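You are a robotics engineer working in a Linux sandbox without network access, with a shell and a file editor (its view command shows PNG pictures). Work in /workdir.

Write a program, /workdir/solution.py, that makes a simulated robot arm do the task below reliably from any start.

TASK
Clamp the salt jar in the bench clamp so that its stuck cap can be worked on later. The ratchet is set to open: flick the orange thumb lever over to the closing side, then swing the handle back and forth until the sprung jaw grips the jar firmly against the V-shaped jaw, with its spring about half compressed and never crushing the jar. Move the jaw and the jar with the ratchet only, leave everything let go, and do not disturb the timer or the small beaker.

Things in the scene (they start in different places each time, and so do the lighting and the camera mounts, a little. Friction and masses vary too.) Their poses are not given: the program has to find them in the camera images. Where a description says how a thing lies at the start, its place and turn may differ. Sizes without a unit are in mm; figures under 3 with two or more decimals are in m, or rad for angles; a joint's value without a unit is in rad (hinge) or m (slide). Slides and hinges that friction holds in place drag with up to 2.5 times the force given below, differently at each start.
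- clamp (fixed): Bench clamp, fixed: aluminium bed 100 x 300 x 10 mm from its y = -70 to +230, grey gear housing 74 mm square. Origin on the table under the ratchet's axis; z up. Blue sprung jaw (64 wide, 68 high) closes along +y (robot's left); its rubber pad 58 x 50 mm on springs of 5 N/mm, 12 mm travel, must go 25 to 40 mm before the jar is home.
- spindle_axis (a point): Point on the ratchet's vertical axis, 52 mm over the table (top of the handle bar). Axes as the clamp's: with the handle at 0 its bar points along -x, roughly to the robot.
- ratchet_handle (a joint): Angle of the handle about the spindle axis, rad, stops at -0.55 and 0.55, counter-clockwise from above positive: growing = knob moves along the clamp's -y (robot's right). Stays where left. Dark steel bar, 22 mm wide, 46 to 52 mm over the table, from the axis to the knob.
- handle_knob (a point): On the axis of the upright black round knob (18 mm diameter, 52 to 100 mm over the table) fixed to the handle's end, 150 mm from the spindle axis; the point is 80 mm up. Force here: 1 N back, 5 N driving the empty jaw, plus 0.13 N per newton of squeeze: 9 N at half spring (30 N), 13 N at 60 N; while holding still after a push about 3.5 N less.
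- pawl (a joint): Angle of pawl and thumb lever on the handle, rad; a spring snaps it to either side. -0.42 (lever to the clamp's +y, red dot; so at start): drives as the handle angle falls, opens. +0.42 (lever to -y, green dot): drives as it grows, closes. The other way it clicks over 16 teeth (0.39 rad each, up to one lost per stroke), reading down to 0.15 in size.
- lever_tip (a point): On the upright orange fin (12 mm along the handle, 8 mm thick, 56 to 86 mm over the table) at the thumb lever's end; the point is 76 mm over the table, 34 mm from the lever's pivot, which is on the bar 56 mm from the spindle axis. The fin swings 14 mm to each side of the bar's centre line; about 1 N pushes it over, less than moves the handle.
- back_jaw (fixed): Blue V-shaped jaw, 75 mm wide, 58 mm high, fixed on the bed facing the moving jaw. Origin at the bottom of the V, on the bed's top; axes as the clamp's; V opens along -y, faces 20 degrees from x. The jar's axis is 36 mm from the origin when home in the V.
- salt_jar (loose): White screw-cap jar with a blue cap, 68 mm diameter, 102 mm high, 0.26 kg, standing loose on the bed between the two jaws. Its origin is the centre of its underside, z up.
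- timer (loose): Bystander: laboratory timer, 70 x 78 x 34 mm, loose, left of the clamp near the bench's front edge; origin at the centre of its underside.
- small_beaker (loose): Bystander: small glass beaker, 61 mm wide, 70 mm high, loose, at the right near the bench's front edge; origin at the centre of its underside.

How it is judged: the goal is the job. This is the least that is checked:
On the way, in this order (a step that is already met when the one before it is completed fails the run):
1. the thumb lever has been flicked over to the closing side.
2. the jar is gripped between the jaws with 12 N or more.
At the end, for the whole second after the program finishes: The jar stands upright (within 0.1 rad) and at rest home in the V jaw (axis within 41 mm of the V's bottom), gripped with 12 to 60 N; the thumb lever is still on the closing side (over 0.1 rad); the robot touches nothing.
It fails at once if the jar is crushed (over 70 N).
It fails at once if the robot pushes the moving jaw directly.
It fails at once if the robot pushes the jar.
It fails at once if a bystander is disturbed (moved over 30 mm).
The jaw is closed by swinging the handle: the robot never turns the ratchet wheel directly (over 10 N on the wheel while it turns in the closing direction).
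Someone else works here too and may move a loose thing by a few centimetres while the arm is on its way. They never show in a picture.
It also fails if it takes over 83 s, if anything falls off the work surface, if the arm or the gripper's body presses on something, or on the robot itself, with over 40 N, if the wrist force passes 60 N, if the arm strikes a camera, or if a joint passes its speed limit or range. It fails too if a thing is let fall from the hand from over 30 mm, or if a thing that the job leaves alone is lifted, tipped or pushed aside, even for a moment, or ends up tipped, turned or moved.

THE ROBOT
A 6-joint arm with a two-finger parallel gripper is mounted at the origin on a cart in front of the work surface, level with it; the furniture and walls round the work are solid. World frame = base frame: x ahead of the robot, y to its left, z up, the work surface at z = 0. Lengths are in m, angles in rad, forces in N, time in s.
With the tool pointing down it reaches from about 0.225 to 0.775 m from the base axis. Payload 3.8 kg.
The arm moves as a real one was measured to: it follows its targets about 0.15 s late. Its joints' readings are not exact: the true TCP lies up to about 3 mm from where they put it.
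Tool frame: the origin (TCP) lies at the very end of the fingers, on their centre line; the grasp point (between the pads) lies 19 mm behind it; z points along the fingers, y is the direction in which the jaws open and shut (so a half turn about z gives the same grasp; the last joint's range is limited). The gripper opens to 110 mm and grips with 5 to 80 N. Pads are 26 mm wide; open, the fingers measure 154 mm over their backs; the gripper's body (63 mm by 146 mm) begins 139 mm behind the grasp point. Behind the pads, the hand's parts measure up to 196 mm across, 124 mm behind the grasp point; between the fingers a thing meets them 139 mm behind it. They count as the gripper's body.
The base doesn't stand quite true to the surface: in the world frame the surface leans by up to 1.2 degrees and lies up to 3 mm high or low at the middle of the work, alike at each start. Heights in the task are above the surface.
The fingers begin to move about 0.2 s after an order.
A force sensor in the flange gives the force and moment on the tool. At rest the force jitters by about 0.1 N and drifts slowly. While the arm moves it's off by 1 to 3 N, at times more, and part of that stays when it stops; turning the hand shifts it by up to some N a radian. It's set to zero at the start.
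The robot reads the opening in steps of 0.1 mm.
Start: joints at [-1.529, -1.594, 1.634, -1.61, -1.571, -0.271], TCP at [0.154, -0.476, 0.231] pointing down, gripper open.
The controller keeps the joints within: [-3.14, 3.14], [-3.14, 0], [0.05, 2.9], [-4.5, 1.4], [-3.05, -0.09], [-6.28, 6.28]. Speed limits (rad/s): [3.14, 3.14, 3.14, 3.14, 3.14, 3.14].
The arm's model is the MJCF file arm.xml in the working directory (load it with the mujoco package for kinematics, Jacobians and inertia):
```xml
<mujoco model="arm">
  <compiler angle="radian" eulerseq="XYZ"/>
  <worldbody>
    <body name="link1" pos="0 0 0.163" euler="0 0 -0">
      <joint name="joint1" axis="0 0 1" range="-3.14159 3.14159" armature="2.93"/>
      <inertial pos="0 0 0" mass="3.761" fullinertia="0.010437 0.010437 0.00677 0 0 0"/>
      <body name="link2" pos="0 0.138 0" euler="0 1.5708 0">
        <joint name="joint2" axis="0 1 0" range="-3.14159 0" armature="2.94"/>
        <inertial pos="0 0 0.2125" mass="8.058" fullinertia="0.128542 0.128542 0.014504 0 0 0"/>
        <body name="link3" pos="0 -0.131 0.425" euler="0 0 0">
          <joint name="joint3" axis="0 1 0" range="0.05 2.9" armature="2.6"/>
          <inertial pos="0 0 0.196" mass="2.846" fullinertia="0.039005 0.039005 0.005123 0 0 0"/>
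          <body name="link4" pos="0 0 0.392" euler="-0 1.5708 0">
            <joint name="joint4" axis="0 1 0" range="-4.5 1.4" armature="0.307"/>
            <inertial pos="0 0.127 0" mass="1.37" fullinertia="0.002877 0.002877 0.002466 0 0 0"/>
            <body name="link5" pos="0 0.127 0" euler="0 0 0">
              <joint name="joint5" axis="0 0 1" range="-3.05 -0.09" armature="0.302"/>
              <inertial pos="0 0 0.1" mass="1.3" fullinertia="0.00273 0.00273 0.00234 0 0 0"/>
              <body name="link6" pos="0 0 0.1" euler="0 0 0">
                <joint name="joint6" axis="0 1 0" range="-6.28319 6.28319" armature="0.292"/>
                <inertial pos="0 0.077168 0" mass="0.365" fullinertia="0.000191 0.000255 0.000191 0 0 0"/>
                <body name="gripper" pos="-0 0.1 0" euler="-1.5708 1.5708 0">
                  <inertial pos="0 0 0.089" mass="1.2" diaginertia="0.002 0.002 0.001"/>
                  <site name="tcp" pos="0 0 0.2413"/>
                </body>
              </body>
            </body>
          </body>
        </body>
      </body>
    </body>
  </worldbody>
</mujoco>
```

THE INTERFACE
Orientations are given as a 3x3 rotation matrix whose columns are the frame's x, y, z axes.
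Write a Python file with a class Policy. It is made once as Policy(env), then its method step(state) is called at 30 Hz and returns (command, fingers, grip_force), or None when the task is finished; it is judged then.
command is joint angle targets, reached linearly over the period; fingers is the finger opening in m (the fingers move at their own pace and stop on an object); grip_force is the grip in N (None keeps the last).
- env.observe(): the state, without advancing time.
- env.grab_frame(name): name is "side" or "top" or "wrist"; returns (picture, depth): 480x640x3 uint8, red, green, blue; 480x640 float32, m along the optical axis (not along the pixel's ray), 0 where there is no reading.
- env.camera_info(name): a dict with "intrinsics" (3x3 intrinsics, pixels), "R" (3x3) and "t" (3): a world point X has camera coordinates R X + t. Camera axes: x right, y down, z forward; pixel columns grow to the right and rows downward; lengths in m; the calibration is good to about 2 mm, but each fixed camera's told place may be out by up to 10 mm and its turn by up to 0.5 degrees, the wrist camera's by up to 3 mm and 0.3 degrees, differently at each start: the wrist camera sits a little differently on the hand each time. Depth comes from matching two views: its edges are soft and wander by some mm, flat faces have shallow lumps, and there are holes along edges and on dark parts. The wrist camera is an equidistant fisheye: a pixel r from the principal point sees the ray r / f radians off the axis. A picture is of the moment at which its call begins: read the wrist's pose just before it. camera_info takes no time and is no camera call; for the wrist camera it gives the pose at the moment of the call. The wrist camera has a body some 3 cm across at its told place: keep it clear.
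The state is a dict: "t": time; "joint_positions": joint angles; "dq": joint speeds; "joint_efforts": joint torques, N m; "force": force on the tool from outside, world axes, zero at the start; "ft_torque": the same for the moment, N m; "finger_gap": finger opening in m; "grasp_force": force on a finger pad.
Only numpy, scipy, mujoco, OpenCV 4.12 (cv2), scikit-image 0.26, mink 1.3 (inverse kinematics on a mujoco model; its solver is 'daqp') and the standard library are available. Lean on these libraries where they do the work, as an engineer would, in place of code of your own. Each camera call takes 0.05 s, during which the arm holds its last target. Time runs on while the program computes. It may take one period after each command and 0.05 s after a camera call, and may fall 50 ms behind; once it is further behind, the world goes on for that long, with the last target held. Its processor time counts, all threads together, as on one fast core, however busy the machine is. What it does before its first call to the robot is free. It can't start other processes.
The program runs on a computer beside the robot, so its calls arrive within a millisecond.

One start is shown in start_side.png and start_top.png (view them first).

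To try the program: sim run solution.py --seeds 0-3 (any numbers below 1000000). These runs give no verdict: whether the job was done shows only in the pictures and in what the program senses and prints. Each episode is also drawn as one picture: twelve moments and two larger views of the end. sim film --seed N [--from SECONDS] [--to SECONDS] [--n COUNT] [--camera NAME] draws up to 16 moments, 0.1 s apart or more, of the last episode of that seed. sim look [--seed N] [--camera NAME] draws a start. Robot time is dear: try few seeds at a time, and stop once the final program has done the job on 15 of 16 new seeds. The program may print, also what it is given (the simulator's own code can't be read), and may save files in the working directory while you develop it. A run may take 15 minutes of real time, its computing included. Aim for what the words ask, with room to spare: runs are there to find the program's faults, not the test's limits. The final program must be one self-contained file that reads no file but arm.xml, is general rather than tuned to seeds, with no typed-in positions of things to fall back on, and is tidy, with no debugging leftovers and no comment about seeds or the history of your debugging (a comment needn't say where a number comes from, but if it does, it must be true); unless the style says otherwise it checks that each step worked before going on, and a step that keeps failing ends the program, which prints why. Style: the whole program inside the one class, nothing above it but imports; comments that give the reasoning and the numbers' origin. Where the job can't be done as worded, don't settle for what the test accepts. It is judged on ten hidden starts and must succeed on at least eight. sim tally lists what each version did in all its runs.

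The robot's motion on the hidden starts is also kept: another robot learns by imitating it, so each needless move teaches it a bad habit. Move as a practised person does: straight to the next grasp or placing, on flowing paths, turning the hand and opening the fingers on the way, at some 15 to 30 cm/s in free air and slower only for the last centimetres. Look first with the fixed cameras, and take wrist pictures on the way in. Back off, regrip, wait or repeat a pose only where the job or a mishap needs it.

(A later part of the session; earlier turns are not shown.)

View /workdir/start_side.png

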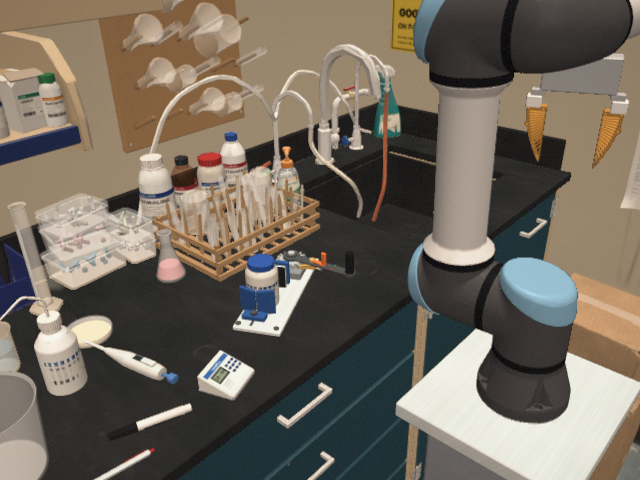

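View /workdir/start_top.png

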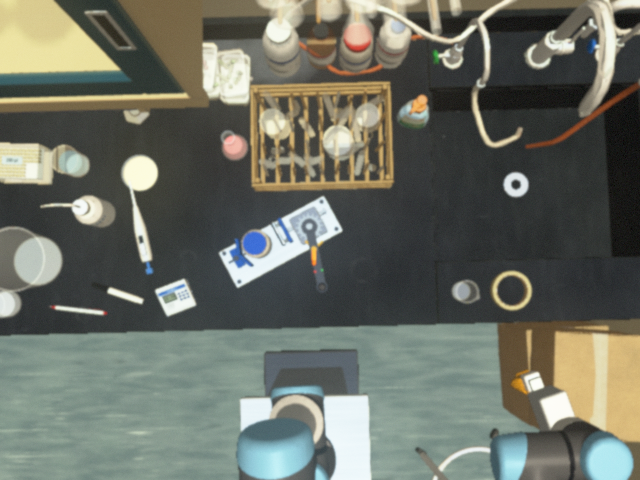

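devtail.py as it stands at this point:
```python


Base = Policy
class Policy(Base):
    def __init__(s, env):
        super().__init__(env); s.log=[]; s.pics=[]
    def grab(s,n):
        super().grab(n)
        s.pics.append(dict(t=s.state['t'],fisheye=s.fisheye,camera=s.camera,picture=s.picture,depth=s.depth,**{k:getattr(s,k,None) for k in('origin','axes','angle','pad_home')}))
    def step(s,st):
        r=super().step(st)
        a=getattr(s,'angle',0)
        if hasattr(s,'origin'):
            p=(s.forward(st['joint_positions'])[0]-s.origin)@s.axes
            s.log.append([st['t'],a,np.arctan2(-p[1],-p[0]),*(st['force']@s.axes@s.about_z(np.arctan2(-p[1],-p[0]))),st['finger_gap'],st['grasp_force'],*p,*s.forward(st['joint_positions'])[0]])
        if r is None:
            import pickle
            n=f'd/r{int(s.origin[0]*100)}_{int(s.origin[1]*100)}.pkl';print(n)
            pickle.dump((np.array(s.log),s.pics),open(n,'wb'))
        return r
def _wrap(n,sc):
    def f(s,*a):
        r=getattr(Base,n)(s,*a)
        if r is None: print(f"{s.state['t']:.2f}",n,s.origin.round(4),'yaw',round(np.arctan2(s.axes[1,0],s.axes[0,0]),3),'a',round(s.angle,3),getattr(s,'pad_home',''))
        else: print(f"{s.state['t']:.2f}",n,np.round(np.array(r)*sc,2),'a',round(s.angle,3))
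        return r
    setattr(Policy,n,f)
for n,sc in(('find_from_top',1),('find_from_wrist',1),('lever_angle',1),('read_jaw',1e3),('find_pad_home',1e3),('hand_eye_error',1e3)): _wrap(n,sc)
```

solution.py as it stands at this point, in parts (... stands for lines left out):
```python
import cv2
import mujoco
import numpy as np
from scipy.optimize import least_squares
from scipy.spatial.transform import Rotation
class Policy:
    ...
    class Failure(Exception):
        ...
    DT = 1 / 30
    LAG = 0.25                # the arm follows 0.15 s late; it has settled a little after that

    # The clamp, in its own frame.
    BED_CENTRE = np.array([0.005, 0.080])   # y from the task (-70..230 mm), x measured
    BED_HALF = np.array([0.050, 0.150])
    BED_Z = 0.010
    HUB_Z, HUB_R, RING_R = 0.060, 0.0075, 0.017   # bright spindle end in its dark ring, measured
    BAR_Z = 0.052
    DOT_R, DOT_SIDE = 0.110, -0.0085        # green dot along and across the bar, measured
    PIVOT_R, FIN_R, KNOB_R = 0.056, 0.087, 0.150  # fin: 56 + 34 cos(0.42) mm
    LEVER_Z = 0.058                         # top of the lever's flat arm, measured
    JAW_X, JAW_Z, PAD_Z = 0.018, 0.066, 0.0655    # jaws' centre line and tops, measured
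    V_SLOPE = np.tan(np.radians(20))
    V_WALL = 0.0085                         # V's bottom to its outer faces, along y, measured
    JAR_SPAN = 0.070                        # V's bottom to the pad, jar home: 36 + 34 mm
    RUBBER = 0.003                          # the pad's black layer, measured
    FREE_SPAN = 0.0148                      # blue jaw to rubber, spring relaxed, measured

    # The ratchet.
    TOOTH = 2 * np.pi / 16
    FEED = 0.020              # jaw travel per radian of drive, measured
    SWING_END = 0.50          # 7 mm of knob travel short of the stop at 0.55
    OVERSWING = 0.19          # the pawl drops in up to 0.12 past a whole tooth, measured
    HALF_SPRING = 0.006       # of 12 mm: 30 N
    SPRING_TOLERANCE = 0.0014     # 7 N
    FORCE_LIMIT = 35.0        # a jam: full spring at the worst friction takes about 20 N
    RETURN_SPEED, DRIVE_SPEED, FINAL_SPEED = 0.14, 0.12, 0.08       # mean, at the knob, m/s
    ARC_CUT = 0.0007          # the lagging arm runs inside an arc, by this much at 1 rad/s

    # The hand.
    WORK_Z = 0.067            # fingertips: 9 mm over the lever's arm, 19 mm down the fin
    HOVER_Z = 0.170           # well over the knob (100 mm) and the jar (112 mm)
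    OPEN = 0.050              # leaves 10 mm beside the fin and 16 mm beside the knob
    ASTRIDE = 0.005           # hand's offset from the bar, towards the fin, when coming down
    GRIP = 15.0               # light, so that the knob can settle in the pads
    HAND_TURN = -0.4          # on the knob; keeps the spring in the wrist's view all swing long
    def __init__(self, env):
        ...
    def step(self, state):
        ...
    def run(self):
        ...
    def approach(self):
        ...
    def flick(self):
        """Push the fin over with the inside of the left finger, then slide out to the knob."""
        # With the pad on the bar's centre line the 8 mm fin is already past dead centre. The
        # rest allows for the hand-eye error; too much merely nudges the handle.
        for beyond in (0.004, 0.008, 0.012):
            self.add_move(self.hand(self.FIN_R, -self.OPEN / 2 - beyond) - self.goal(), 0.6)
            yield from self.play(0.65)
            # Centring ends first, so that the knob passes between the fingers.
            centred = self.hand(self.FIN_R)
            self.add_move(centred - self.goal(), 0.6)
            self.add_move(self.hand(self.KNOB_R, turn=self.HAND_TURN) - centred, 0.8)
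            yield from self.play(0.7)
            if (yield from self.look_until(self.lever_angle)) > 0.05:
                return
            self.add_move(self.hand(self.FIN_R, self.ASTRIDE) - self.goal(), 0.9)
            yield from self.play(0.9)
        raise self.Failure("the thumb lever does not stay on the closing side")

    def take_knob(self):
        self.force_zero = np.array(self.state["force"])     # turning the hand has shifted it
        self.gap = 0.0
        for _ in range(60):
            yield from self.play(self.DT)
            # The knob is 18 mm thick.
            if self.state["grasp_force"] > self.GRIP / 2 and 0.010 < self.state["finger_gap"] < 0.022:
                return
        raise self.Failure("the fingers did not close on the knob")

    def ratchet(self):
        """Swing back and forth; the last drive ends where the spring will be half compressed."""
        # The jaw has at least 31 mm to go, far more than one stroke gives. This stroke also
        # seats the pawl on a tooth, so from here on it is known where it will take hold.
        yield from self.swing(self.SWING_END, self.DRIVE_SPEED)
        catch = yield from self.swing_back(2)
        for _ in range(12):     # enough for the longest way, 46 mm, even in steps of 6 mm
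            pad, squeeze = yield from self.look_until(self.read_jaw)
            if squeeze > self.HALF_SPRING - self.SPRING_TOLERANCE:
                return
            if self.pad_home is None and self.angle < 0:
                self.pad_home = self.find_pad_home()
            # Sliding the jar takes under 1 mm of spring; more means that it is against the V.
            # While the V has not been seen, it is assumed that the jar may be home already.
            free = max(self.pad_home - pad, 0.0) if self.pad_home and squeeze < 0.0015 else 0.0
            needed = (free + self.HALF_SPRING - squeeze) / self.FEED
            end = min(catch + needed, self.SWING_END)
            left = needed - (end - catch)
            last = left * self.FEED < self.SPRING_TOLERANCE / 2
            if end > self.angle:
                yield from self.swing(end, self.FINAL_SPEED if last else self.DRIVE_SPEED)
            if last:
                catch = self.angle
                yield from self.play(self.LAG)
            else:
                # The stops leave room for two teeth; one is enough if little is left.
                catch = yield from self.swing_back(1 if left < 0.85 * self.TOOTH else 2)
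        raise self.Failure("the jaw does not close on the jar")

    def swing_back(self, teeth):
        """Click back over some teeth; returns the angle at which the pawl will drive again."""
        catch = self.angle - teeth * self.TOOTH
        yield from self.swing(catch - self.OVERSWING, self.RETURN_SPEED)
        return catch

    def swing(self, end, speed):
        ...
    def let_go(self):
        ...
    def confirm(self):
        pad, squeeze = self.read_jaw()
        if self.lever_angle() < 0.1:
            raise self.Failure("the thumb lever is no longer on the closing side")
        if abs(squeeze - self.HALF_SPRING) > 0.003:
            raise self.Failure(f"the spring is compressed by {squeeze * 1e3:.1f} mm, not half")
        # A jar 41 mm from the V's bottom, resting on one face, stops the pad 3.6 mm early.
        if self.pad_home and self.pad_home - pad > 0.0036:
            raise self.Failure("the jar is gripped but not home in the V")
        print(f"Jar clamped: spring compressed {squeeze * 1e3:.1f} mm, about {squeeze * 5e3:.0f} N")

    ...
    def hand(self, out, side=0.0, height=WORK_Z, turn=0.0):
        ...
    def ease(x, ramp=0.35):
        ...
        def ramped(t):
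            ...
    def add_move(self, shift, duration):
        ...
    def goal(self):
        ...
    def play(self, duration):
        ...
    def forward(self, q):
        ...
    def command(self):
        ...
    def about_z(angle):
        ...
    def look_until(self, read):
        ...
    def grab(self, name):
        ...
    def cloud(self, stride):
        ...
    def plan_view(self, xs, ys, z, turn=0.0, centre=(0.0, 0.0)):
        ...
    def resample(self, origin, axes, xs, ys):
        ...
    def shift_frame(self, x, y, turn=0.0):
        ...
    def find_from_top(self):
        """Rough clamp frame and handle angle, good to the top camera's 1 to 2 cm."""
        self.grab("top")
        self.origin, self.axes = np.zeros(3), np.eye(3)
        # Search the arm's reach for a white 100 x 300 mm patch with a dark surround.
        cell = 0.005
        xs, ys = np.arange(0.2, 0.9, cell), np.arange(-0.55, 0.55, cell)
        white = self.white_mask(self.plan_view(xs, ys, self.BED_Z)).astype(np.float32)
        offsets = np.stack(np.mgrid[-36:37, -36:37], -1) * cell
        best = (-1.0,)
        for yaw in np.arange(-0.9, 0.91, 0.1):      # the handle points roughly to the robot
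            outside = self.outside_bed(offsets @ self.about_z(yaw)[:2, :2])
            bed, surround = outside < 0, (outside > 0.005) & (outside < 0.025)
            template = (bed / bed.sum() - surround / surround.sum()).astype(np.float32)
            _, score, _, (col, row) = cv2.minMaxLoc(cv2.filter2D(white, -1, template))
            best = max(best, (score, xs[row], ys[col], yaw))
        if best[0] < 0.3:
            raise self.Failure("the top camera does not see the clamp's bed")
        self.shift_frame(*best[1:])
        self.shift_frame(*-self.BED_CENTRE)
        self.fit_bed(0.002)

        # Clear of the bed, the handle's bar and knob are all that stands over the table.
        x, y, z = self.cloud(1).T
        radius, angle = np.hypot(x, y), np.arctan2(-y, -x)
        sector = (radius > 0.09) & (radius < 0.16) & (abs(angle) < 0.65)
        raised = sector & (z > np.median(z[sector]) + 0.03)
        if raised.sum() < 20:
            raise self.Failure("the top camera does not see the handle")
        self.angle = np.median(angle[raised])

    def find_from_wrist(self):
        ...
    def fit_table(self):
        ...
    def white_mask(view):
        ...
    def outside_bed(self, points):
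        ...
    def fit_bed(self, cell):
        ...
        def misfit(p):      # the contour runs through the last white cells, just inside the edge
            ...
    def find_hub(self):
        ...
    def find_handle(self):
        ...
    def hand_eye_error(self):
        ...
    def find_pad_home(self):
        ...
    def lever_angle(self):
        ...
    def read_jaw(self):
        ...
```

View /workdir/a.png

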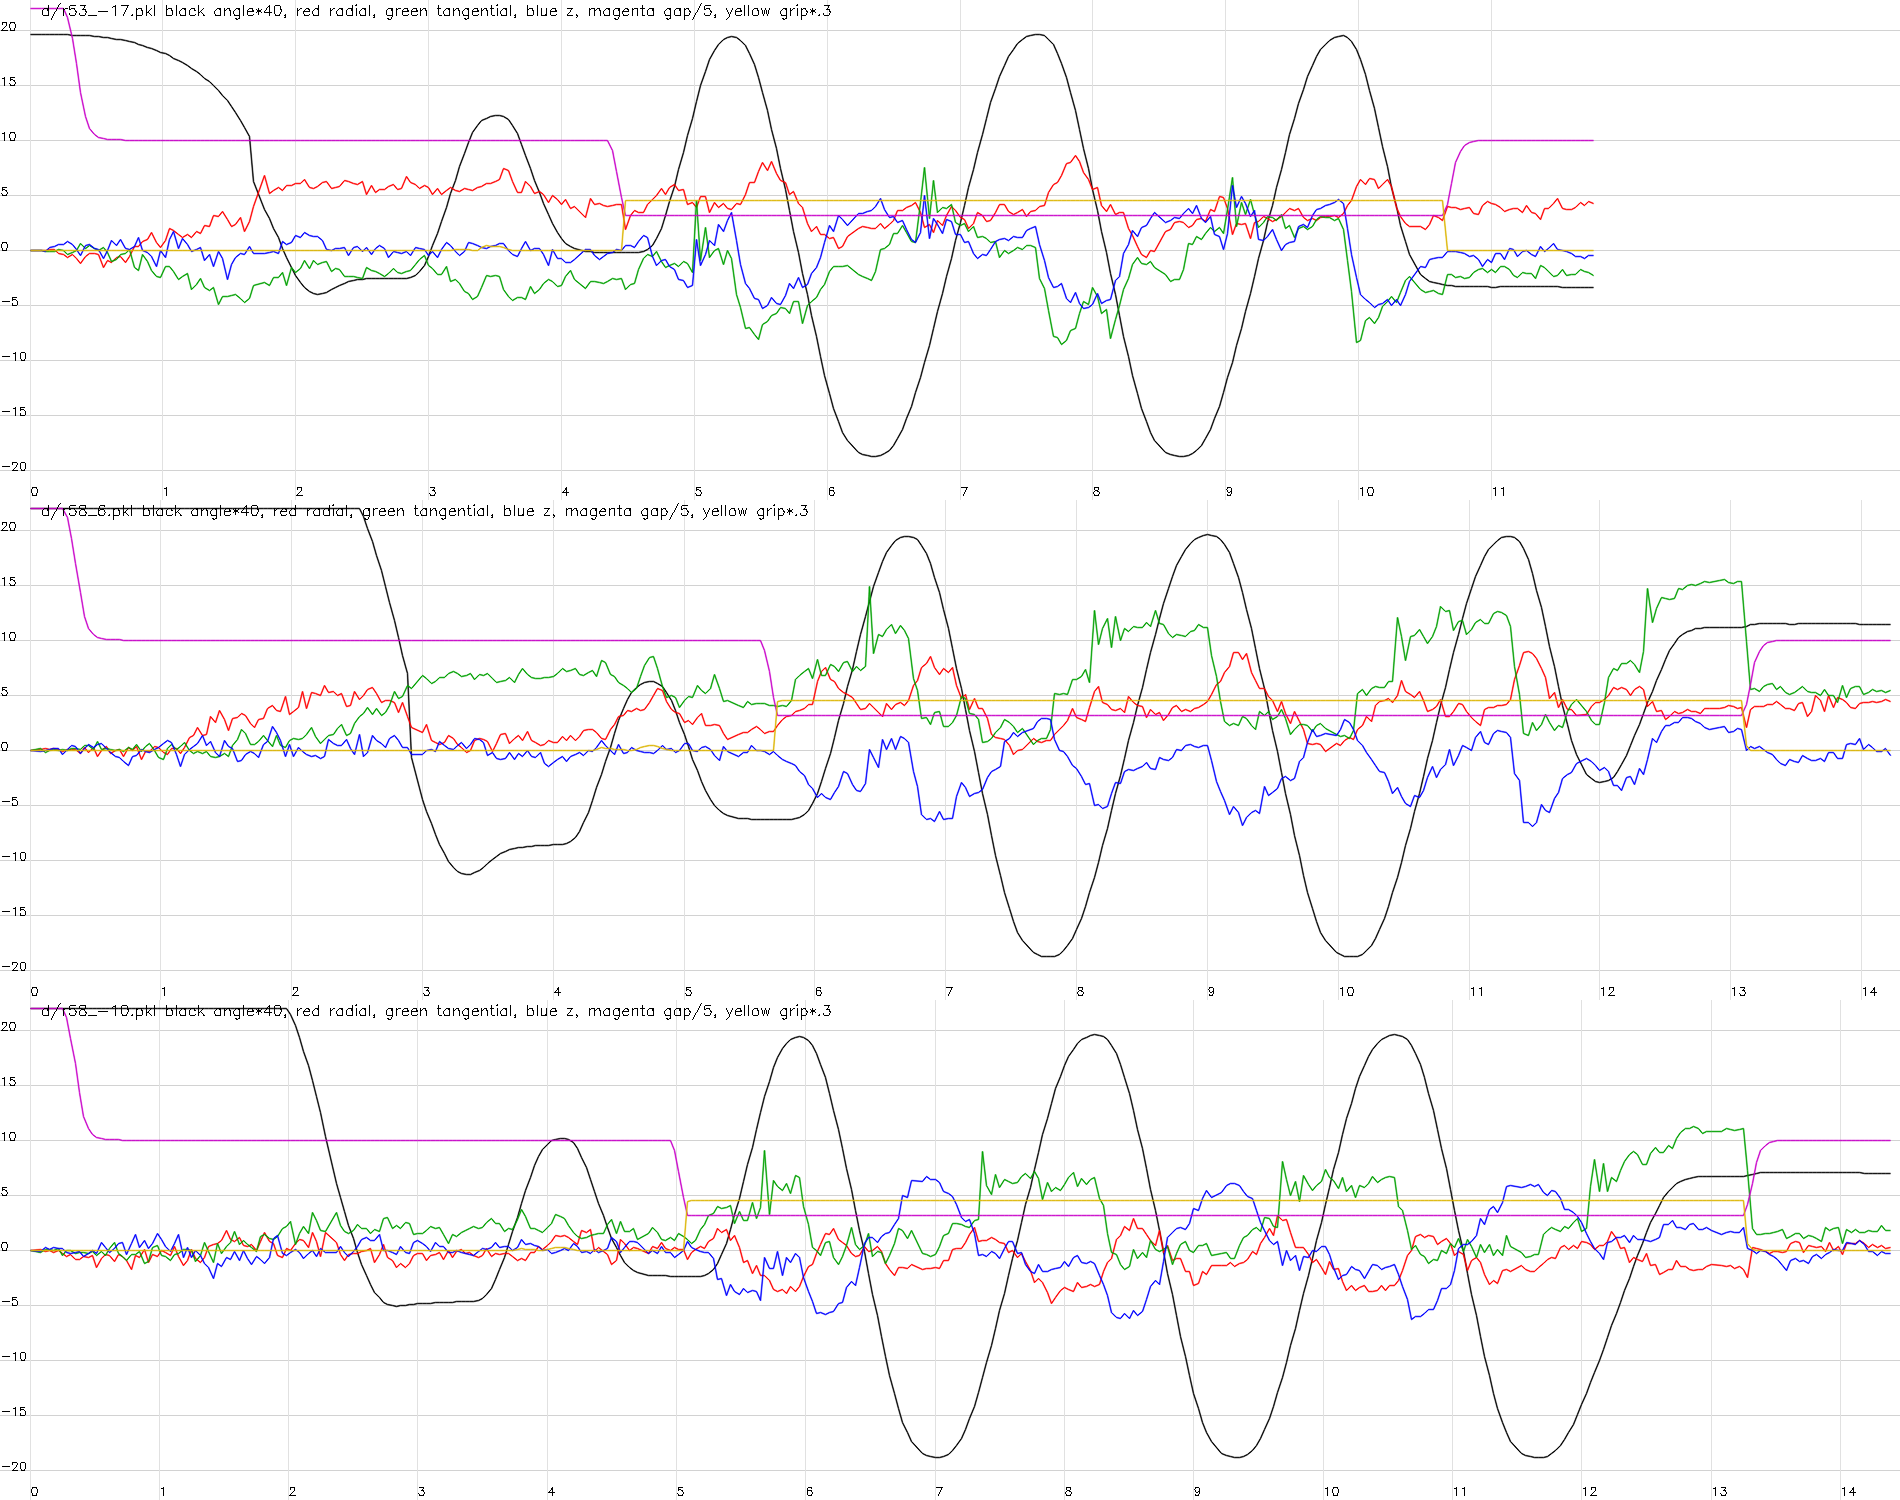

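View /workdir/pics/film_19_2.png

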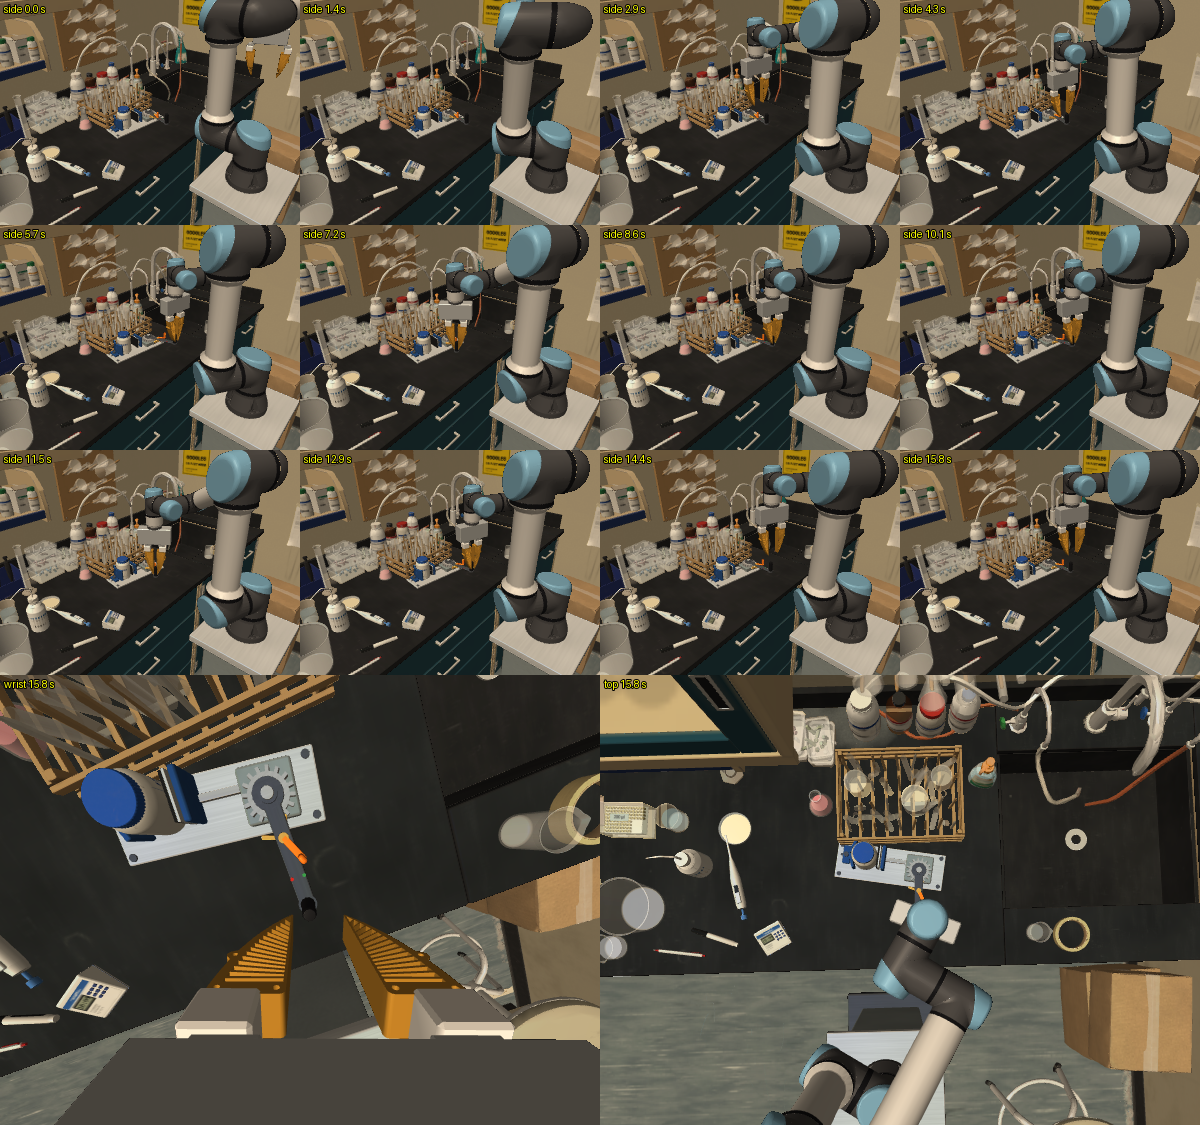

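```bash
cd /workdir; python3 - <<'E'
s=open('solution.py').read()
def rep(a,b):
    global s
    assert a in s,a
    s=s.replace(a,b)
rep('''        for _ in range(12):     # enough for the longest way, 46 mm, even in steps of 6 mm
            pad, squeeze = yield from self.look_until(self.read_jaw)
            if squeeze > self.HALF_SPRING - self.SPRING_TOLERANCE:
                return
''','''        last = False
        for _ in range(14):     # enough for the longest way, 46 mm, even in steps of 6 mm
            pad, squeeze = yield from self.look_until(self.read_jaw)
            # Once swung back, a small remainder costs nothing more and is driven home too.
            if squeeze > self.HALF_SPRING - (self.SPRING_TOLERANCE if last else 0.0):
                return
''')
rep('''            free = max(self.pad_home - pad, 0.0) if self.pad_home and squeeze < 0.0015 else 0.0
''','''            free = 0.0
            if self.pad_home is not None and squeeze < 0.0015:
                free = max(self.pad_home - pad, 0.0)
''')
rep('''            last = left * self.FEED < self.SPRING_TOLERANCE / 2
''','''            last = left * self.FEED < 0.6 * self.SPRING_TOLERANCE   # not worth another stroke
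''')
rep("if self.pad_home and self.pad_home - pad","if self.pad_home is not None and self.pad_home - pad")
rep("SPRING_TOLERANCE = 0.0014     # 7 N","SPRING_TOLERANCE = 0.0015     # 7.5 N")
rep("HUB_Z, HUB_R, RING_R = 0.060, 0.0075, 0.017   #","HUB_Z, HUB_R = 0.060, 0.0075            #")
rep("by this much at 1 rad/s","by about this at 1 rad/s")
rep('''        # Clear of the bed, the handle's bar and knob are all that stands over the table.
''','''        # The handle is the direction with most points over 38 mm: its bar is at 52 mm, and
        # the timer, should it be near, is only 34 mm high.
''')
rep('''        raised = sector & (z > np.median(z[sector]) + 0.03)
        if raised.sum() < 20:
            raise self.Failure("the top camera does not see the handle")
        self.angle = np.median(angle[raised])
''','''        raised = angle[sector & (z > np.median(z[sector]) + 0.038)]
        if len(raised) < 20:
            raise self.Failure("the top camera does not see the handle")
        together = abs(raised[:, None] - raised) < 0.1      # half the bar's width
        self.angle = np.median(raised[together[together.sum(1).argmax()]])
''')
rep('''        print(f"Jar clamped: spring compressed {squeeze * 1e3:.1f} mm, about {squeeze * 5e3:.0f} N")
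''','''        if self.pad_home is None:
            print("The V jaw was hidden, so the jar's seat in it is not checked")
        print(f"Jar clamped: spring compressed {squeeze * 1e3:.1f} mm, about {squeeze * 5e3:.0f} N")
''')
open('solution.py','w').write(s)
E
cat > o3.py <<'E'
import pickle,glob,numpy as np
from solution import Policy
class Env:
    def observe(s): return s.f['st']
    def camera_info(s,n): return s.f[n][0]
    def grab_frame(s,n): return s.f[n][1:]
e=Env();P=Policy(e)
for f in sorted(glob.glob('d/g*.pkl')):
    e.f=pickle.load(open(f,'rb'));P.find_from_top();x,y,z=P.cloud(1).T;r=np.hypot(x,y);m=(r>.09)&(r<.16)&(abs(np.arctan2(-y,-x))<.65)
    print(round(P.angle,3),(z[m]>np.median(z[m])+.038).sum())
E
python3 o3.py
cat solution.py devtail.py | sed "s/if r is None: print(f/if r is None and n=='find_pad_home': print('NO V')\n        elif r is None: print(f/" > dev.py
sed 's/for beyond in (0.004, 0.008/for beyond in (-0.016, 0.008/' dev.py > exp.py; echo "Policy.find_pad_home=lambda s:None" >> exp.py; sim run exp.py --seeds 5; sim run dev.py --seeds 6-7
```

```text
-0.157 226
-0.047 194
-0.047 172
-0.033 139
-0.441 212
-0.223 238
0.265 143
-0.006 188
seed 5: ran (20.85 s)
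  peaks (forces smoothed over 0.04 s; joint_speed as a share of its limit): {'wrist_N': 10.09, 'joint_speed': 0.6}
  printed:
    0.00 find_from_top [ 0.6028 -0.0039  0.    ] yaw 0.164 a 0.265 None
    2.48 hand_eye_error [ 0.14 -0.45 -0.  ] a 0.274
    2.48 find_from_wrist [ 0.6065 -0.004   0.0028] yaw 0.158 a 0.274 None
    4.90 lever_angle -0.36 a 0.274
    7.22 lever_angle 0.27 a 0.274
    9.03 read_jaw [78.8 -0.2] a -0.475
    10.28 read_jaw [80.4 -0.2] a 0.025
    11.17 read_jaw [86.5 -0.1] a 0.335
    12.25 read_jaw [89.9 -0.1] a -0.083
    13.50 read_jaw [95.7 -0. ] a 0.412
    14.58 read_jaw [97.8 -0.1] a -0.083
    15.83 read_jaw [103.6  -0. ] a 0.412
    16.92 read_jaw [104.6   0.9] a -0.083
    18.07 read_jaw [104.8   5.5] a 0.362
    19.45 read_jaw [104.5   5.4] a 0.362
    19.45 lever_angle 0.4 a 0.362
    The V jaw was hidden, so the jar's seat in it is not checked
    Jar clamped: spring compressed 5.4 mm, about 27 N
    d/r60_0.pkl
seed 5 drawn, picture: /workdir/pics/film_20_5.png
1 run
seed 6: ran (14.57 s)
  peaks (forces smoothed over 0.04 s; joint_speed as a share of its limit): {'wrist_N': 10.85, 'joint_speed': 0.61}
  printed:
    0.00 find_from_top [ 0.5959 -0.1022  0.    ] yaw -0.037 a -0.441 None
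    2.38 hand_eye_error [-0.31 -0.51 -0.  ] a -0.441
    2.38 find_from_wrist [ 0.5986 -0.099   0.0052] yaw -0.046 a -0.441 None
    4.80 lever_angle 0.21 a -0.441
    7.38 read_jaw [90.1 -0.1] a -0.475
    7.38 find_pad_home 114.62 a -0.475
    9.70 read_jaw [105.7  -0. ] a -0.475
    11.78 read_jaw [113.4   6.4] a 0.461
    13.17 read_jaw [113.5   6. ] a 0.461
    13.17 lever_angle 0.41 a 0.461
    Jar clamped: spring compressed 6.0 mm, about 30 N
    d/r59_-9.pkl
seed 7: ran (15.38 s)
  peaks (forces smoothed over 0.04 s; joint_speed as a share of its limit): {'wrist_N': 10.19, 'joint_speed': 0.61}
  printed:
    0.00 find_from_top [ 6.009e-01 -6.000e-04  0.000e+00] yaw -0.096 a -0.223 None
    2.75 hand_eye_error [0.44 1.11 0.  ] a -0.218
    2.75 find_from_wrist [6.014e-01 5.000e-04 7.500e-03] yaw -0.105 a -0.218 None
    5.17 lever_angle 0.45 a -0.218
    7.48 read_jaw [89.   0.1] a -0.475
    7.48 find_pad_home 116.28 a -0.475
    9.80 read_jaw [1.046e+02 1.000e-01] a -0.475
    11.72 read_jaw [116.1   3.6] a -0.083
    12.60 read_jaw [116.   6.] a 0.227
    13.98 read_jaw [116.3   5.8] a 0.227
    13.98 lever_angle 0.41 a 0.227
    Jar clamped: spring compressed 5.8 mm, about 29 N
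    d/r60_0.pkl
seed 6 drawn, picture: /workdir/pics/film_22_6.png
seed 7 drawn, picture: /workdir/pics/film_22_7.png
2 run
```

```bash
cd /workdir; python3 - <<'E'
s=open('solution.py').read()
def rep(a,b):
    global s
    assert a in s,a
    s=s.replace(a,b)
a=s.index("        # The jaw has at least 31 mm");b=s.index("        last = False")
s=s[:a]+'''        # The jaw has at least 31 mm to go, so the first drive can run to the end of the swing.
        # It seats the pawl on a tooth; from then on it is known where the pawl will take hold.
        # With less than a tooth of room ahead it might catch nothing: then begin backwards.
        if self.angle < self.SWING_END - self.TOOTH:
            yield from self.swing(self.SWING_END, self.DRIVE_SPEED)
        catch = yield from self.swing_back(2)
'''+s[b:]
rep('''        """Click back over some teeth; returns the angle at which the pawl will drive again."""
        catch = self.angle - teeth * self.TOOTH
''','''        """Click back some teeth from the swing's end; returns where the pawl will drive again."""
        catch = self.SWING_END - teeth * self.TOOTH
''')
rep('''            # The knob is 18 mm thick.
            if self.state["grasp_force"] > self.GRIP / 2 and 0.010 < self.state["finger_gap"] < 0.022:
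''','''            # The knob is 18 mm thick and the pads give a little.
            on_knob = 0.010 < self.state["finger_gap"] < 0.022
            if on_knob and self.state["grasp_force"] > self.GRIP / 2:
''')
open('solution.py','w').write(s)
E
sed -n 1,205p solution.py; sim run solution.py --seeds 100-107
```

```text
import cv2
import mujoco
import numpy as np
from scipy.optimize import least_squares
from scipy.spatial.transform import Rotation


class Policy:
    """Clamps the jar: flick the thumb lever, take the knob, ratchet to half spring.

    The top camera finds the clamp roughly; one wrist picture on the way in fixes it to about a
    millimetre. The open fingers come down astride the handle, nudge the fin over, slide out to
    the knob and close on it. The squeeze is read from the spring's length in wrist pictures,
    because the force sensor's error in motion (1 to 3 N) is nearly the whole 4 N that half
    spring adds at the knob. Force only serves as a guard.

    Lengths are in m and angles in rad. A hand pose is (x, y, z, yaw), fingers straight down.
    "Measured" marks sizes that the task does not give and that were read from wrist pictures.
    """

    class Failure(Exception):
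        """A step that did not work, with the reason."""

    DT = 1 / 30
    LAG = 0.25                # the arm follows 0.15 s late; it has settled a little after that

    # The clamp, in its own frame.
    BED_CENTRE = np.array([0.005, 0.080])   # y from the task (-70..230 mm), x measured
    BED_HALF = np.array([0.050, 0.150])
    BED_Z = 0.010
    HUB_Z, HUB_R = 0.060, 0.0075            # bright spindle end in its dark ring, measured
    BAR_Z = 0.052
    DOT_R, DOT_SIDE = 0.110, -0.0085        # green dot along and across the bar, measured
    PIVOT_R, FIN_R, KNOB_R = 0.056, 0.087, 0.150  # fin: 56 + 34 cos(0.42) mm
    LEVER_Z = 0.058                         # top of the lever's flat arm, measured
    JAW_X, JAW_Z, PAD_Z = 0.018, 0.066, 0.0655    # jaws' centre line and tops, measured
    V_SLOPE = np.tan(np.radians(20))
    V_WALL = 0.0085                         # V's bottom to its outer faces, along y, measured
    JAR_SPAN = 0.070                        # V's bottom to the pad, jar home: 36 + 34 mm
    RUBBER = 0.003                          # the pad's black layer, measured
    FREE_SPAN = 0.0148                      # blue jaw to rubber, spring relaxed, measured

    # The ratchet.
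    TOOTH = 2 * np.pi / 16
    FEED = 0.020              # jaw travel per radian of drive, measured
    SWING_END = 0.50          # 7 mm of knob travel short of the stop at 0.55
    OVERSWING = 0.19          # the pawl drops in up to 0.12 past a whole tooth, measured
    HALF_SPRING = 0.006       # of 12 mm: 30 N
    SPRING_TOLERANCE = 0.0015     # 7.5 N
    FORCE_LIMIT = 35.0        # a jam: full spring at the worst friction takes about 20 N
    RETURN_SPEED, DRIVE_SPEED, FINAL_SPEED = 0.14, 0.12, 0.08       # mean, at the knob, m/s
    ARC_CUT = 0.0007          # the lagging arm runs inside an arc, by about this at 1 rad/s

    # The hand.
    WORK_Z = 0.067            # fingertips: 9 mm over the lever's arm, 19 mm down the fin
    HOVER_Z = 0.170           # well over the knob (100 mm) and the jar (112 mm)
    OPEN = 0.050              # leaves 10 mm beside the fin and 16 mm beside the knob
    ASTRIDE = 0.005           # hand's offset from the bar, towards the fin, when coming down
    GRIP = 15.0               # light, so that the knob can settle in the pads
    HAND_TURN = -0.4          # on the knob; keeps the spring in the wrist's view all swing long

    def __init__(self, env):
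        self.env = env
        self.model = mujoco.MjModel.from_xml_path("arm.xml")
        self.data = mujoco.MjData(self.model)
        self.moves = []
        self.pad_home = None
        self.gap = self.OPEN
        self.script = self.run()

    def step(self, state):
        self.state = state
        try:
            return next(self.script, None)
        except self.Failure as reason:
            print(f"Stopped: {reason}")
            return None

    # ------------------------------------------------------------------ the job

    def run(self):
        self.q = np.array(self.state["joint_positions"])
        tcp, axes = self.forward(self.q)
        self.pose = np.r_[tcp, np.arctan2(-axes[1, 0], -axes[0, 0])]

        yield from self.look_until(self.find_from_top)
        yield from self.approach()
        try:
            yield from self.flick()
            yield from self.take_knob()
            yield from self.ratchet()
        except self.Failure:
            yield from self.let_go()
            raise
        yield from self.let_go()
        yield from self.look_until(self.confirm)

    def approach(self):
        """One sweep to above the fin, bending into the descent once the wrist has seen it."""
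        shift = self.hand(self.FIN_R, self.ASTRIDE, self.HOVER_Z) - self.pose
        duration = np.linalg.norm(shift[:3]) / 0.2      # peaks at about 0.3 m/s
        self.add_move(shift, duration)
        yield from self.play(duration - 0.45)
        yield from self.look_until(self.find_from_wrist)
        shift = self.hand(self.FIN_R, self.ASTRIDE, self.WORK_Z) - self.goal()
        # The sideways correction is over before the fingertips are level with the knob's top.
        self.add_move(shift * [1, 1, 0, 1], 0.6)
        self.add_move(shift * [0, 0, 1, 0], 1.1)
        yield from self.play(1.0)

    def flick(self):
        """Push the fin over with the inside of the left finger, then slide out to the knob."""
        # With the pad on the bar's centre line the 8 mm fin is already past dead centre. The
        # rest allows for the hand-eye error; too much merely nudges the handle.
        for beyond in (0.004, 0.008, 0.012):
            self.add_move(self.hand(self.FIN_R, -self.OPEN / 2 - beyond) - self.goal(), 0.6)
            yield from self.play(0.65)
            # Centring ends first, so that the knob passes between the fingers.
            centred = self.hand(self.FIN_R)
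            self.add_move(centred - self.goal(), 0.6)
            self.add_move(self.hand(self.KNOB_R, turn=self.HAND_TURN) - centred, 0.8)
            yield from self.play(0.7)
            if (yield from self.look_until(self.lever_angle)) > 0.05:
                return
            self.add_move(self.hand(self.FIN_R, self.ASTRIDE) - self.goal(), 0.9)
            yield from self.play(0.9)
        raise self.Failure("the thumb lever does not stay on the closing side")

    def take_knob(self):
        self.force_zero = np.array(self.state["force"])     # turning the hand has shifted it
        self.gap = 0.0
        for _ in range(60):
            yield from self.play(self.DT)
            # The knob is 18 mm thick and the pads give a little.
            on_knob = 0.010 < self.state["finger_gap"] < 0.022
            if on_knob and self.state["grasp_force"] > self.GRIP / 2:
                return
        raise self.Failure("the fingers did not close on the knob")

    def ratchet(self):
        """Swing back and forth; the last drive ends where the spring will be half compressed."""
        # The jaw has at least 31 mm to go, so the first drive can run to the end of the swing.
        # It seats the pawl on a tooth; from then on it is known where the pawl will take hold.
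        # With less than a tooth of room ahead it might catch nothing: then begin backwards.
        if self.angle < self.SWING_END - self.TOOTH:
            yield from self.swing(self.SWING_END, self.DRIVE_SPEED)
        catch = yield from self.swing_back(2)
        last = False
        for _ in range(14):     # enough for the longest way, 46 mm, even in steps of 6 mm
            pad, squeeze = yield from self.look_until(self.read_jaw)
            # Once swung back, a small remainder costs nothing more and is driven home too.
            if squeeze > self.HALF_SPRING - (self.SPRING_TOLERANCE if last else 0.0):
                return
            if self.pad_home is None and self.angle < 0:
                self.pad_home = self.find_pad_home()
            # Sliding the jar takes under 1 mm of spring; more means that it is against the V.
            # While the V has not been seen, it is assumed that the jar may be home already.
            free = 0.0
            if self.pad_home is not None and squeeze < 0.0015:
                free = max(self.pad_home - pad, 0.0)
            needed = (free + self.HALF_SPRING - squeeze) / self.FEED
            end = min(catch + needed, self.SWING_END)
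            left = needed - (end - catch)
            last = left * self.FEED < 0.6 * self.SPRING_TOLERANCE   # not worth another stroke
            if end > self.angle:
                yield from self.swing(end, self.FINAL_SPEED if last else self.DRIVE_SPEED)
            if last:
                catch = self.angle
                yield from self.play(self.LAG)
            else:
                # The stops leave room for two teeth; one is enough if little is left.
                catch = yield from self.swing_back(1 if left < 0.85 * self.TOOTH else 2)
        raise self.Failure("the jaw does not close on the jar")

    def swing_back(self, teeth):
        """Click back some teeth from the swing's end; returns where the pawl will drive again."""
        catch = self.SWING_END - teeth * self.TOOTH
        yield from self.swing(catch - self.OVERSWING, self.RETURN_SPEED)
        return catch

    def swing(self, end, speed):
        """Carry the knob along its arc at a mean speed, the hand turning with the handle."""
        start = self.angle
        steps = round(max(abs(end - start) * self.KNOB_R / speed, 0.4) / self.DT)
        for k in range(1, steps + 1):
            angle = start + (end - start) * self.ease(k / steps)
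            rate, self.angle = (angle - self.angle) / self.DT, angle
            self.pose = self.hand(self.KNOB_R + self.ARC_CUT * rate ** 2, turn=self.HAND_TURN)
            yield self.command()
            if np.linalg.norm(self.state["force"] - self.force_zero) > self.FORCE_LIMIT:
                raise self.Failure("the handle takes too much force")

    def let_go(self):
        self.gap = self.OPEN
        for _ in range(45):
            yield from self.play(self.DT)
            if self.state["finger_gap"] > 0.022:
                self.add_move(np.array([0, 0, 0.08, 0]), 0.8)   # tips end well over the knob
                yield from self.play(0.8 + self.LAG)
                return
        raise self.Failure("the fingers do not open")

    def confirm(self):
        pad, squeeze = self.read_jaw()
        if self.lever_angle() < 0.1:
seed 100: ran (14.13 s)
  peaks (forces smoothed over 0.04 s; joint_speed as a share of its limit): {'wrist_N': 14.84, 'joint_speed': 0.61}
  printed:
    Jar clamped: spring compressed 6.4 mm, about 32 N
seed 101: ran (16.1 s, 0.08 s of it while the program computed)
  peaks (forces smoothed over 0.04 s; joint_speed as a share of its limit): {'wrist_N': 11.03, 'joint_speed': 0.6}
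  printed:
    Jar clamped: spring compressed 6.7 mm, about 33 N
seed 102: ran (14.92 s)
  peaks (forces smoothed over 0.04 s; joint_speed as a share of its limit): {'wrist_N': 14.16, 'joint_speed': 0.61}
  printed:
    Jar clamped: spring compressed 6.5 mm, about 32 N
seed 103: ran (13.47 s)
  peaks (forces smoothed over 0.04 s; joint_speed as a share of its limit): {'wrist_N': 9.58, 'joint_speed': 0.6}
  printed:
    Jar clamped: spring compressed 5.8 mm, about 29 N
seed 104: ran (14.52 s)
  peaks (forces smoothed over 0.04 s; joint_speed as a share of its limit): {'wrist_N': 10.05, 'joint_speed': 0.57}
  printed:
    Jar clamped: spring compressed 5.1 mm, about 25 N
seed 105: ran (14.23 s)
  peaks (forces smoothed over 0.04 s; joint_speed as a share of its limit): {'wrist_N': 9.59, 'joint_speed': 0.63}
  printed:
    Jar clamped: spring compressed 5.4 mm, about 27 N
seed 106: ran (14.18 s)
  peaks (forces smoothed over 0.04 s; joint_speed as a share of its limit): {'wrist_N': 11.91, 'joint_speed': 0.6}
  printed:
    Jar clamped: spring compressed 5.9 mm, about 29 N
seed 107: ran (12.97 s, 0.07 s of it while the program computed)
  peaks (forces smoothed over 0.04 s; joint_speed as a share of its limit): {'wrist_N': 9.91, 'joint_speed': 0.6}
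  printed:
    Jar clamped: spring compressed 6.1 mm, about 30 N
seed 100 drawn, picture: /workdir/pics/film_30_100.png
seed 101 drawn, picture: /workdir/pics/film_30_101.png
seed 102 drawn, picture: /workdir/pics/film_30_102.png
seed 103 drawn, picture: /workdir/pics/film_30_103.png
seed 104 drawn, picture: /workdir/pics/film_30_104.png
seed 105 drawn, picture: /workdir/pics/film_30_105.png
seed 106 drawn, picture: /workdir/pics/film_30_106.png
seed 107 drawn, picture: /workdir/pics/film_30_107.png
8 run
```

```bash
cd /workdir; sim run solution.py --seeds 108-115 | grep -v drawn; python3 - <<'E'
import cv2,glob,numpy as np
T=[cv2.imread(glob.glob(f'pics/film_*_{s}.png')[0])[675:1000,:480] for s in range(100,116)]
cv2.imwrite('a.png',np.vstack([np.hstack(T[i:i+4]) for i in range(0,16,4)]))
E
sim film --seed 100 --from 2.4 --to 5.6 --n 12 --camera wrist; sim tally
```

View /workdir/a.png

```text
seed 108: ran (14.62 s)
  peaks (forces smoothed over 0.04 s; joint_speed as a share of its limit): {'wrist_N': 14.63, 'joint_speed': 0.61}
  printed:
    Jar clamped: spring compressed 6.4 mm, about 32 N
seed 109: ran (15.24 s, 0.06 s of it while the program computed)
  peaks (forces smoothed over 0.04 s; joint_speed as a share of its limit): {'wrist_N': 11.43, 'joint_speed': 0.61}
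  printed:
    Jar clamped: spring compressed 5.4 mm, about 27 N
seed 110: ran (15.32 s)
  peaks (forces smoothed over 0.04 s; joint_speed as a share of its limit): {'wrist_N': 9.37, 'joint_speed': 0.6}
  printed:
    Jar clamped: spring compressed 5.7 mm, about 28 N
seed 111: ran (12.97 s)
  peaks (forces smoothed over 0.04 s; joint_speed as a share of its limit): {'wrist_N': 9.76, 'joint_speed': 0.57}
  printed:
    Jar clamped: spring compressed 6.3 mm, about 31 N
seed 112: ran (15.58 s)
  peaks (forces smoothed over 0.04 s; joint_speed as a share of its limit): {'wrist_N': 14.58, 'joint_speed': 0.62}
  printed:
    Jar clamped: spring compressed 5.7 mm, about 28 N
seed 113: ran (14.72 s)
  peaks (forces smoothed over 0.04 s; joint_speed as a share of its limit): {'wrist_N': 16.52, 'joint_speed': 0.6}
  printed:
    Jar clamped: spring compressed 5.5 mm, about 27 N
seed 114: ran (15.27 s, 0.05 s of it while the program computed)
  peaks (forces smoothed over 0.04 s; joint_speed as a share of its limit): {'wrist_N': 11.08, 'joint_speed': 0.59}
  printed:
    Jar clamped: spring compressed 6.0 mm, about 30 N
seed 115: ran (14.13 s)
  peaks (forces smoothed over 0.04 s; joint_speed as a share of its limit): {'wrist_N': 10.5, 'joint_speed': 0.6}
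  printed:
    Jar clamped: spring compressed 6.5 mm, about 32 N
8 run
picture: /workdir/pics/part_0_100.png
version 1, grab.py: 8 runs, on seeds 0-7; peak wrist force 0 N, highest fall 0 mm, largest shift of a thing to be left alone 0 mm
version 2, probe.py: 4 runs, on seeds 0-3; peak wrist force 3 N, highest fall 0 mm, largest shift of a thing to be left alone 0 mm
version 3, dev.py: 2 runs, on seeds 0-1; peak wrist force 25 N, highest fall 0 mm, largest shift of a thing to be left alone 0 mm
version 4, exp.py: 1 runs, on seeds 1; peak wrist force 7 N, highest fall 0 mm, largest shift of a thing to be left alone 0 mm
version 5, dev.py: 4 runs, on seeds 1-4; peak wrist force 11 N, highest fall 0 mm, largest shift of a thing to be left alone 0 mm
version 6, exp.py: 1 runs, on seeds 5; peak wrist force 10 N, highest fall 0 mm, largest shift of a thing to be left alone 0 mm
version 7, dev.py: 2 runs, on seeds 6-7; peak wrist force 11 N, highest fall 0 mm, largest shift of a thing to be left alone 0 mm
version 8, solution.py as it stands: 16 runs, on seeds 100-115; peak wrist force 16 N, highest fall 0 mm, largest shift of a thing to be left alone 0 mm
```

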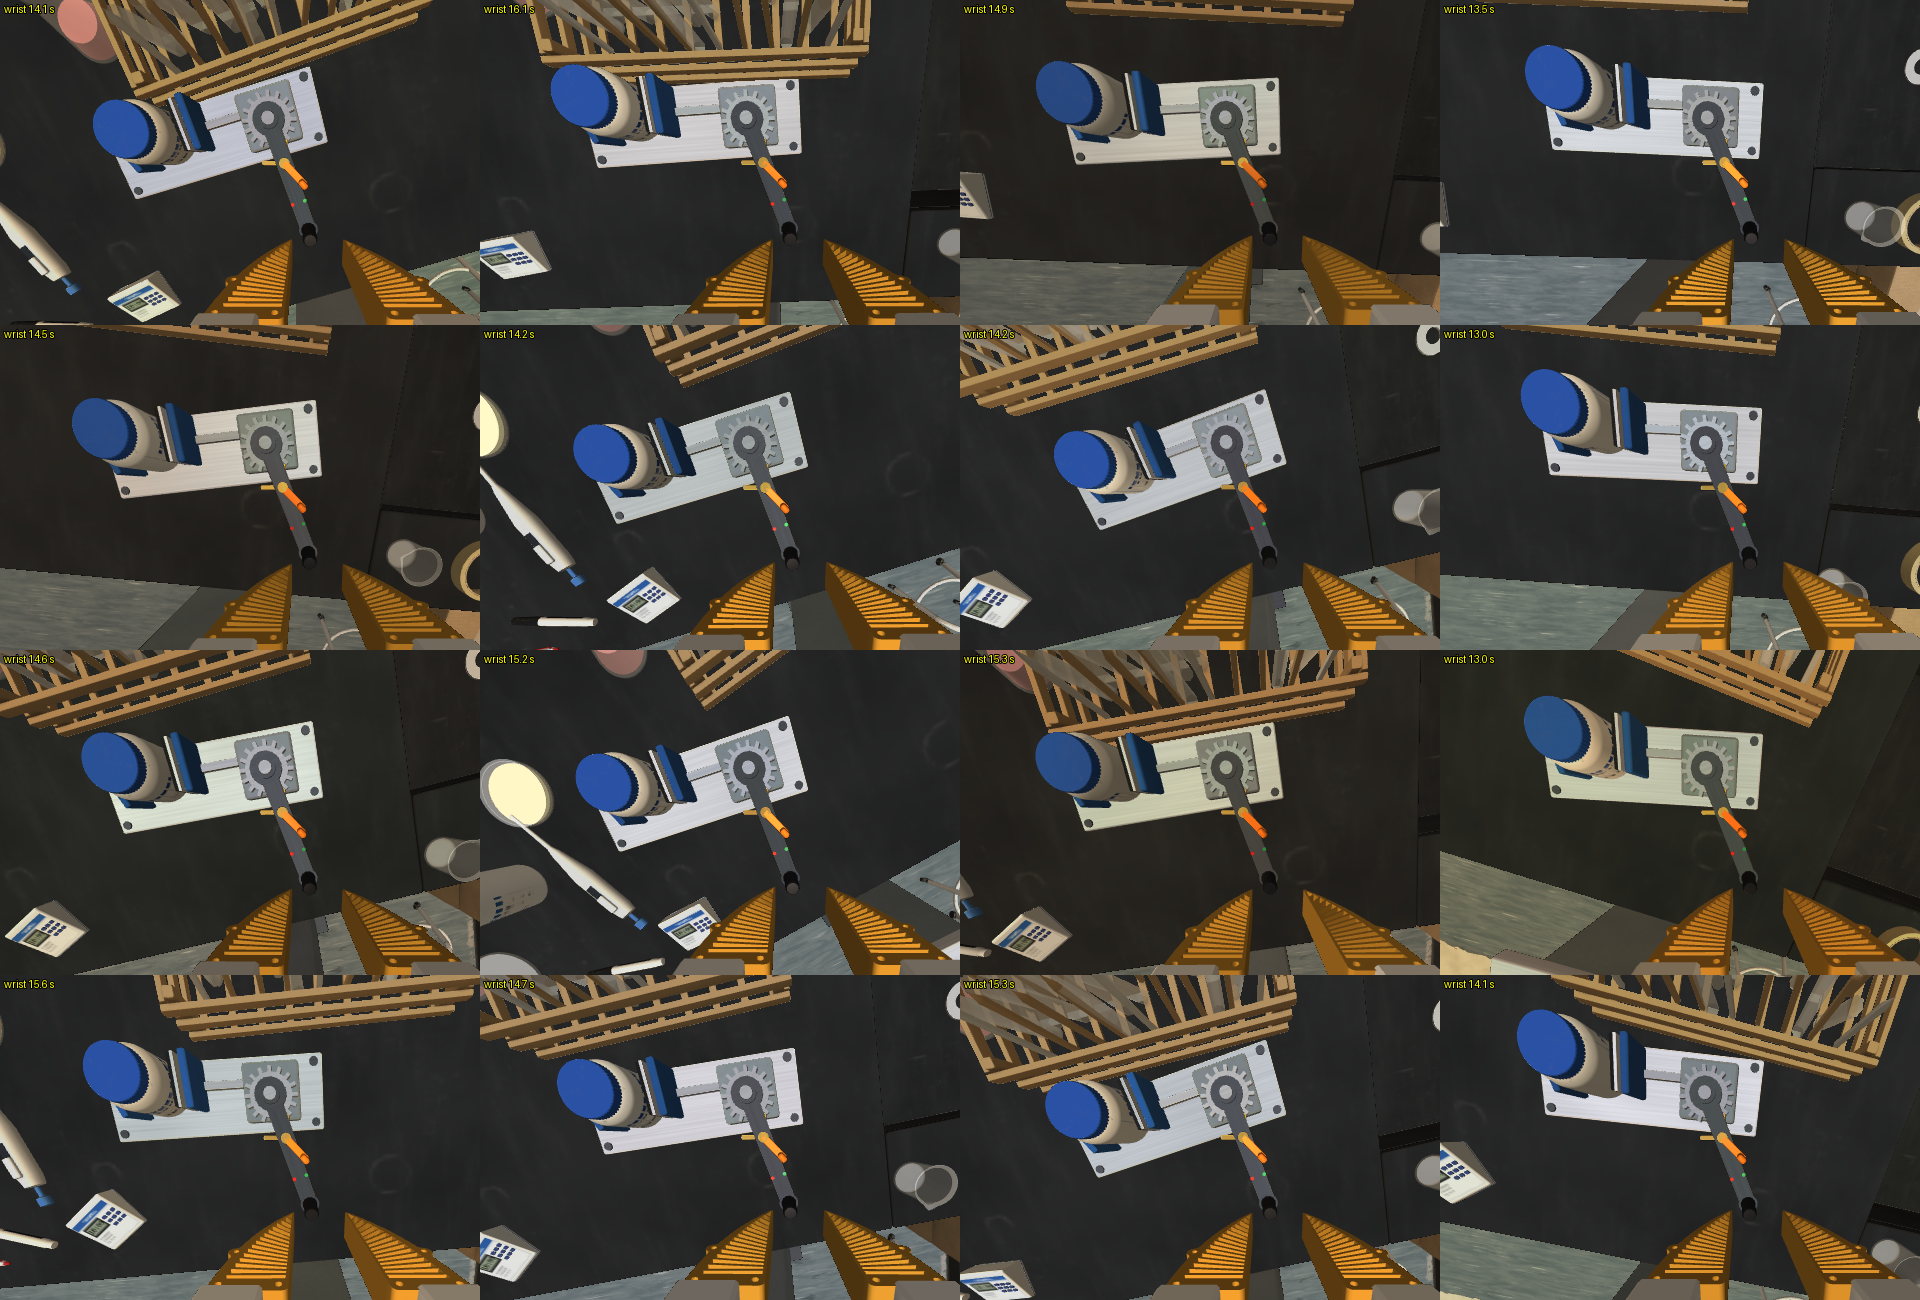

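View /workdir/pics/part_0_100.png

```bash
cd /workdir; rm -rf d __pycache__ a.png b.png grab.py probe.py v.py v2.py o2.py o3.py off.py pl.py exp.py dev.py devtail.py; ls; sim tally | tail -1
```

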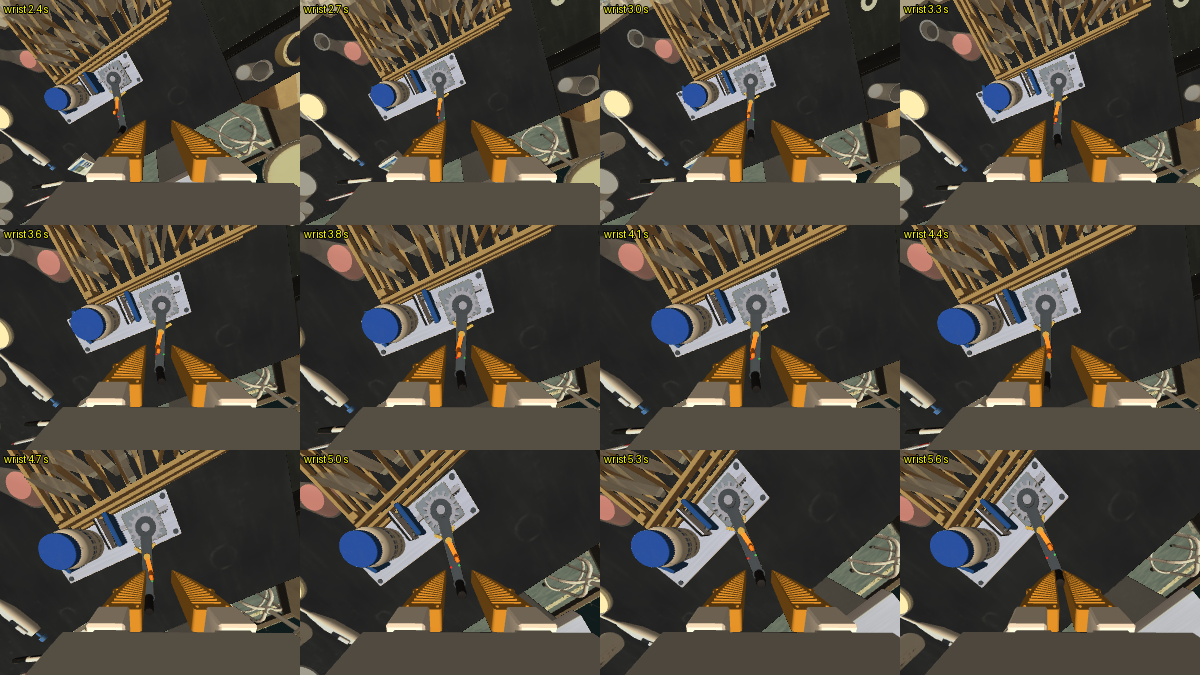

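```text
arm.xml
pics
solution.py
start_side.png
start_top.png
version 8, solution.py as it stands: 16 runs, on seeds 100-115; peak wrist force 16 N, highest fall 0 mm, largest shift of a thing to be left alone 0 mm
```

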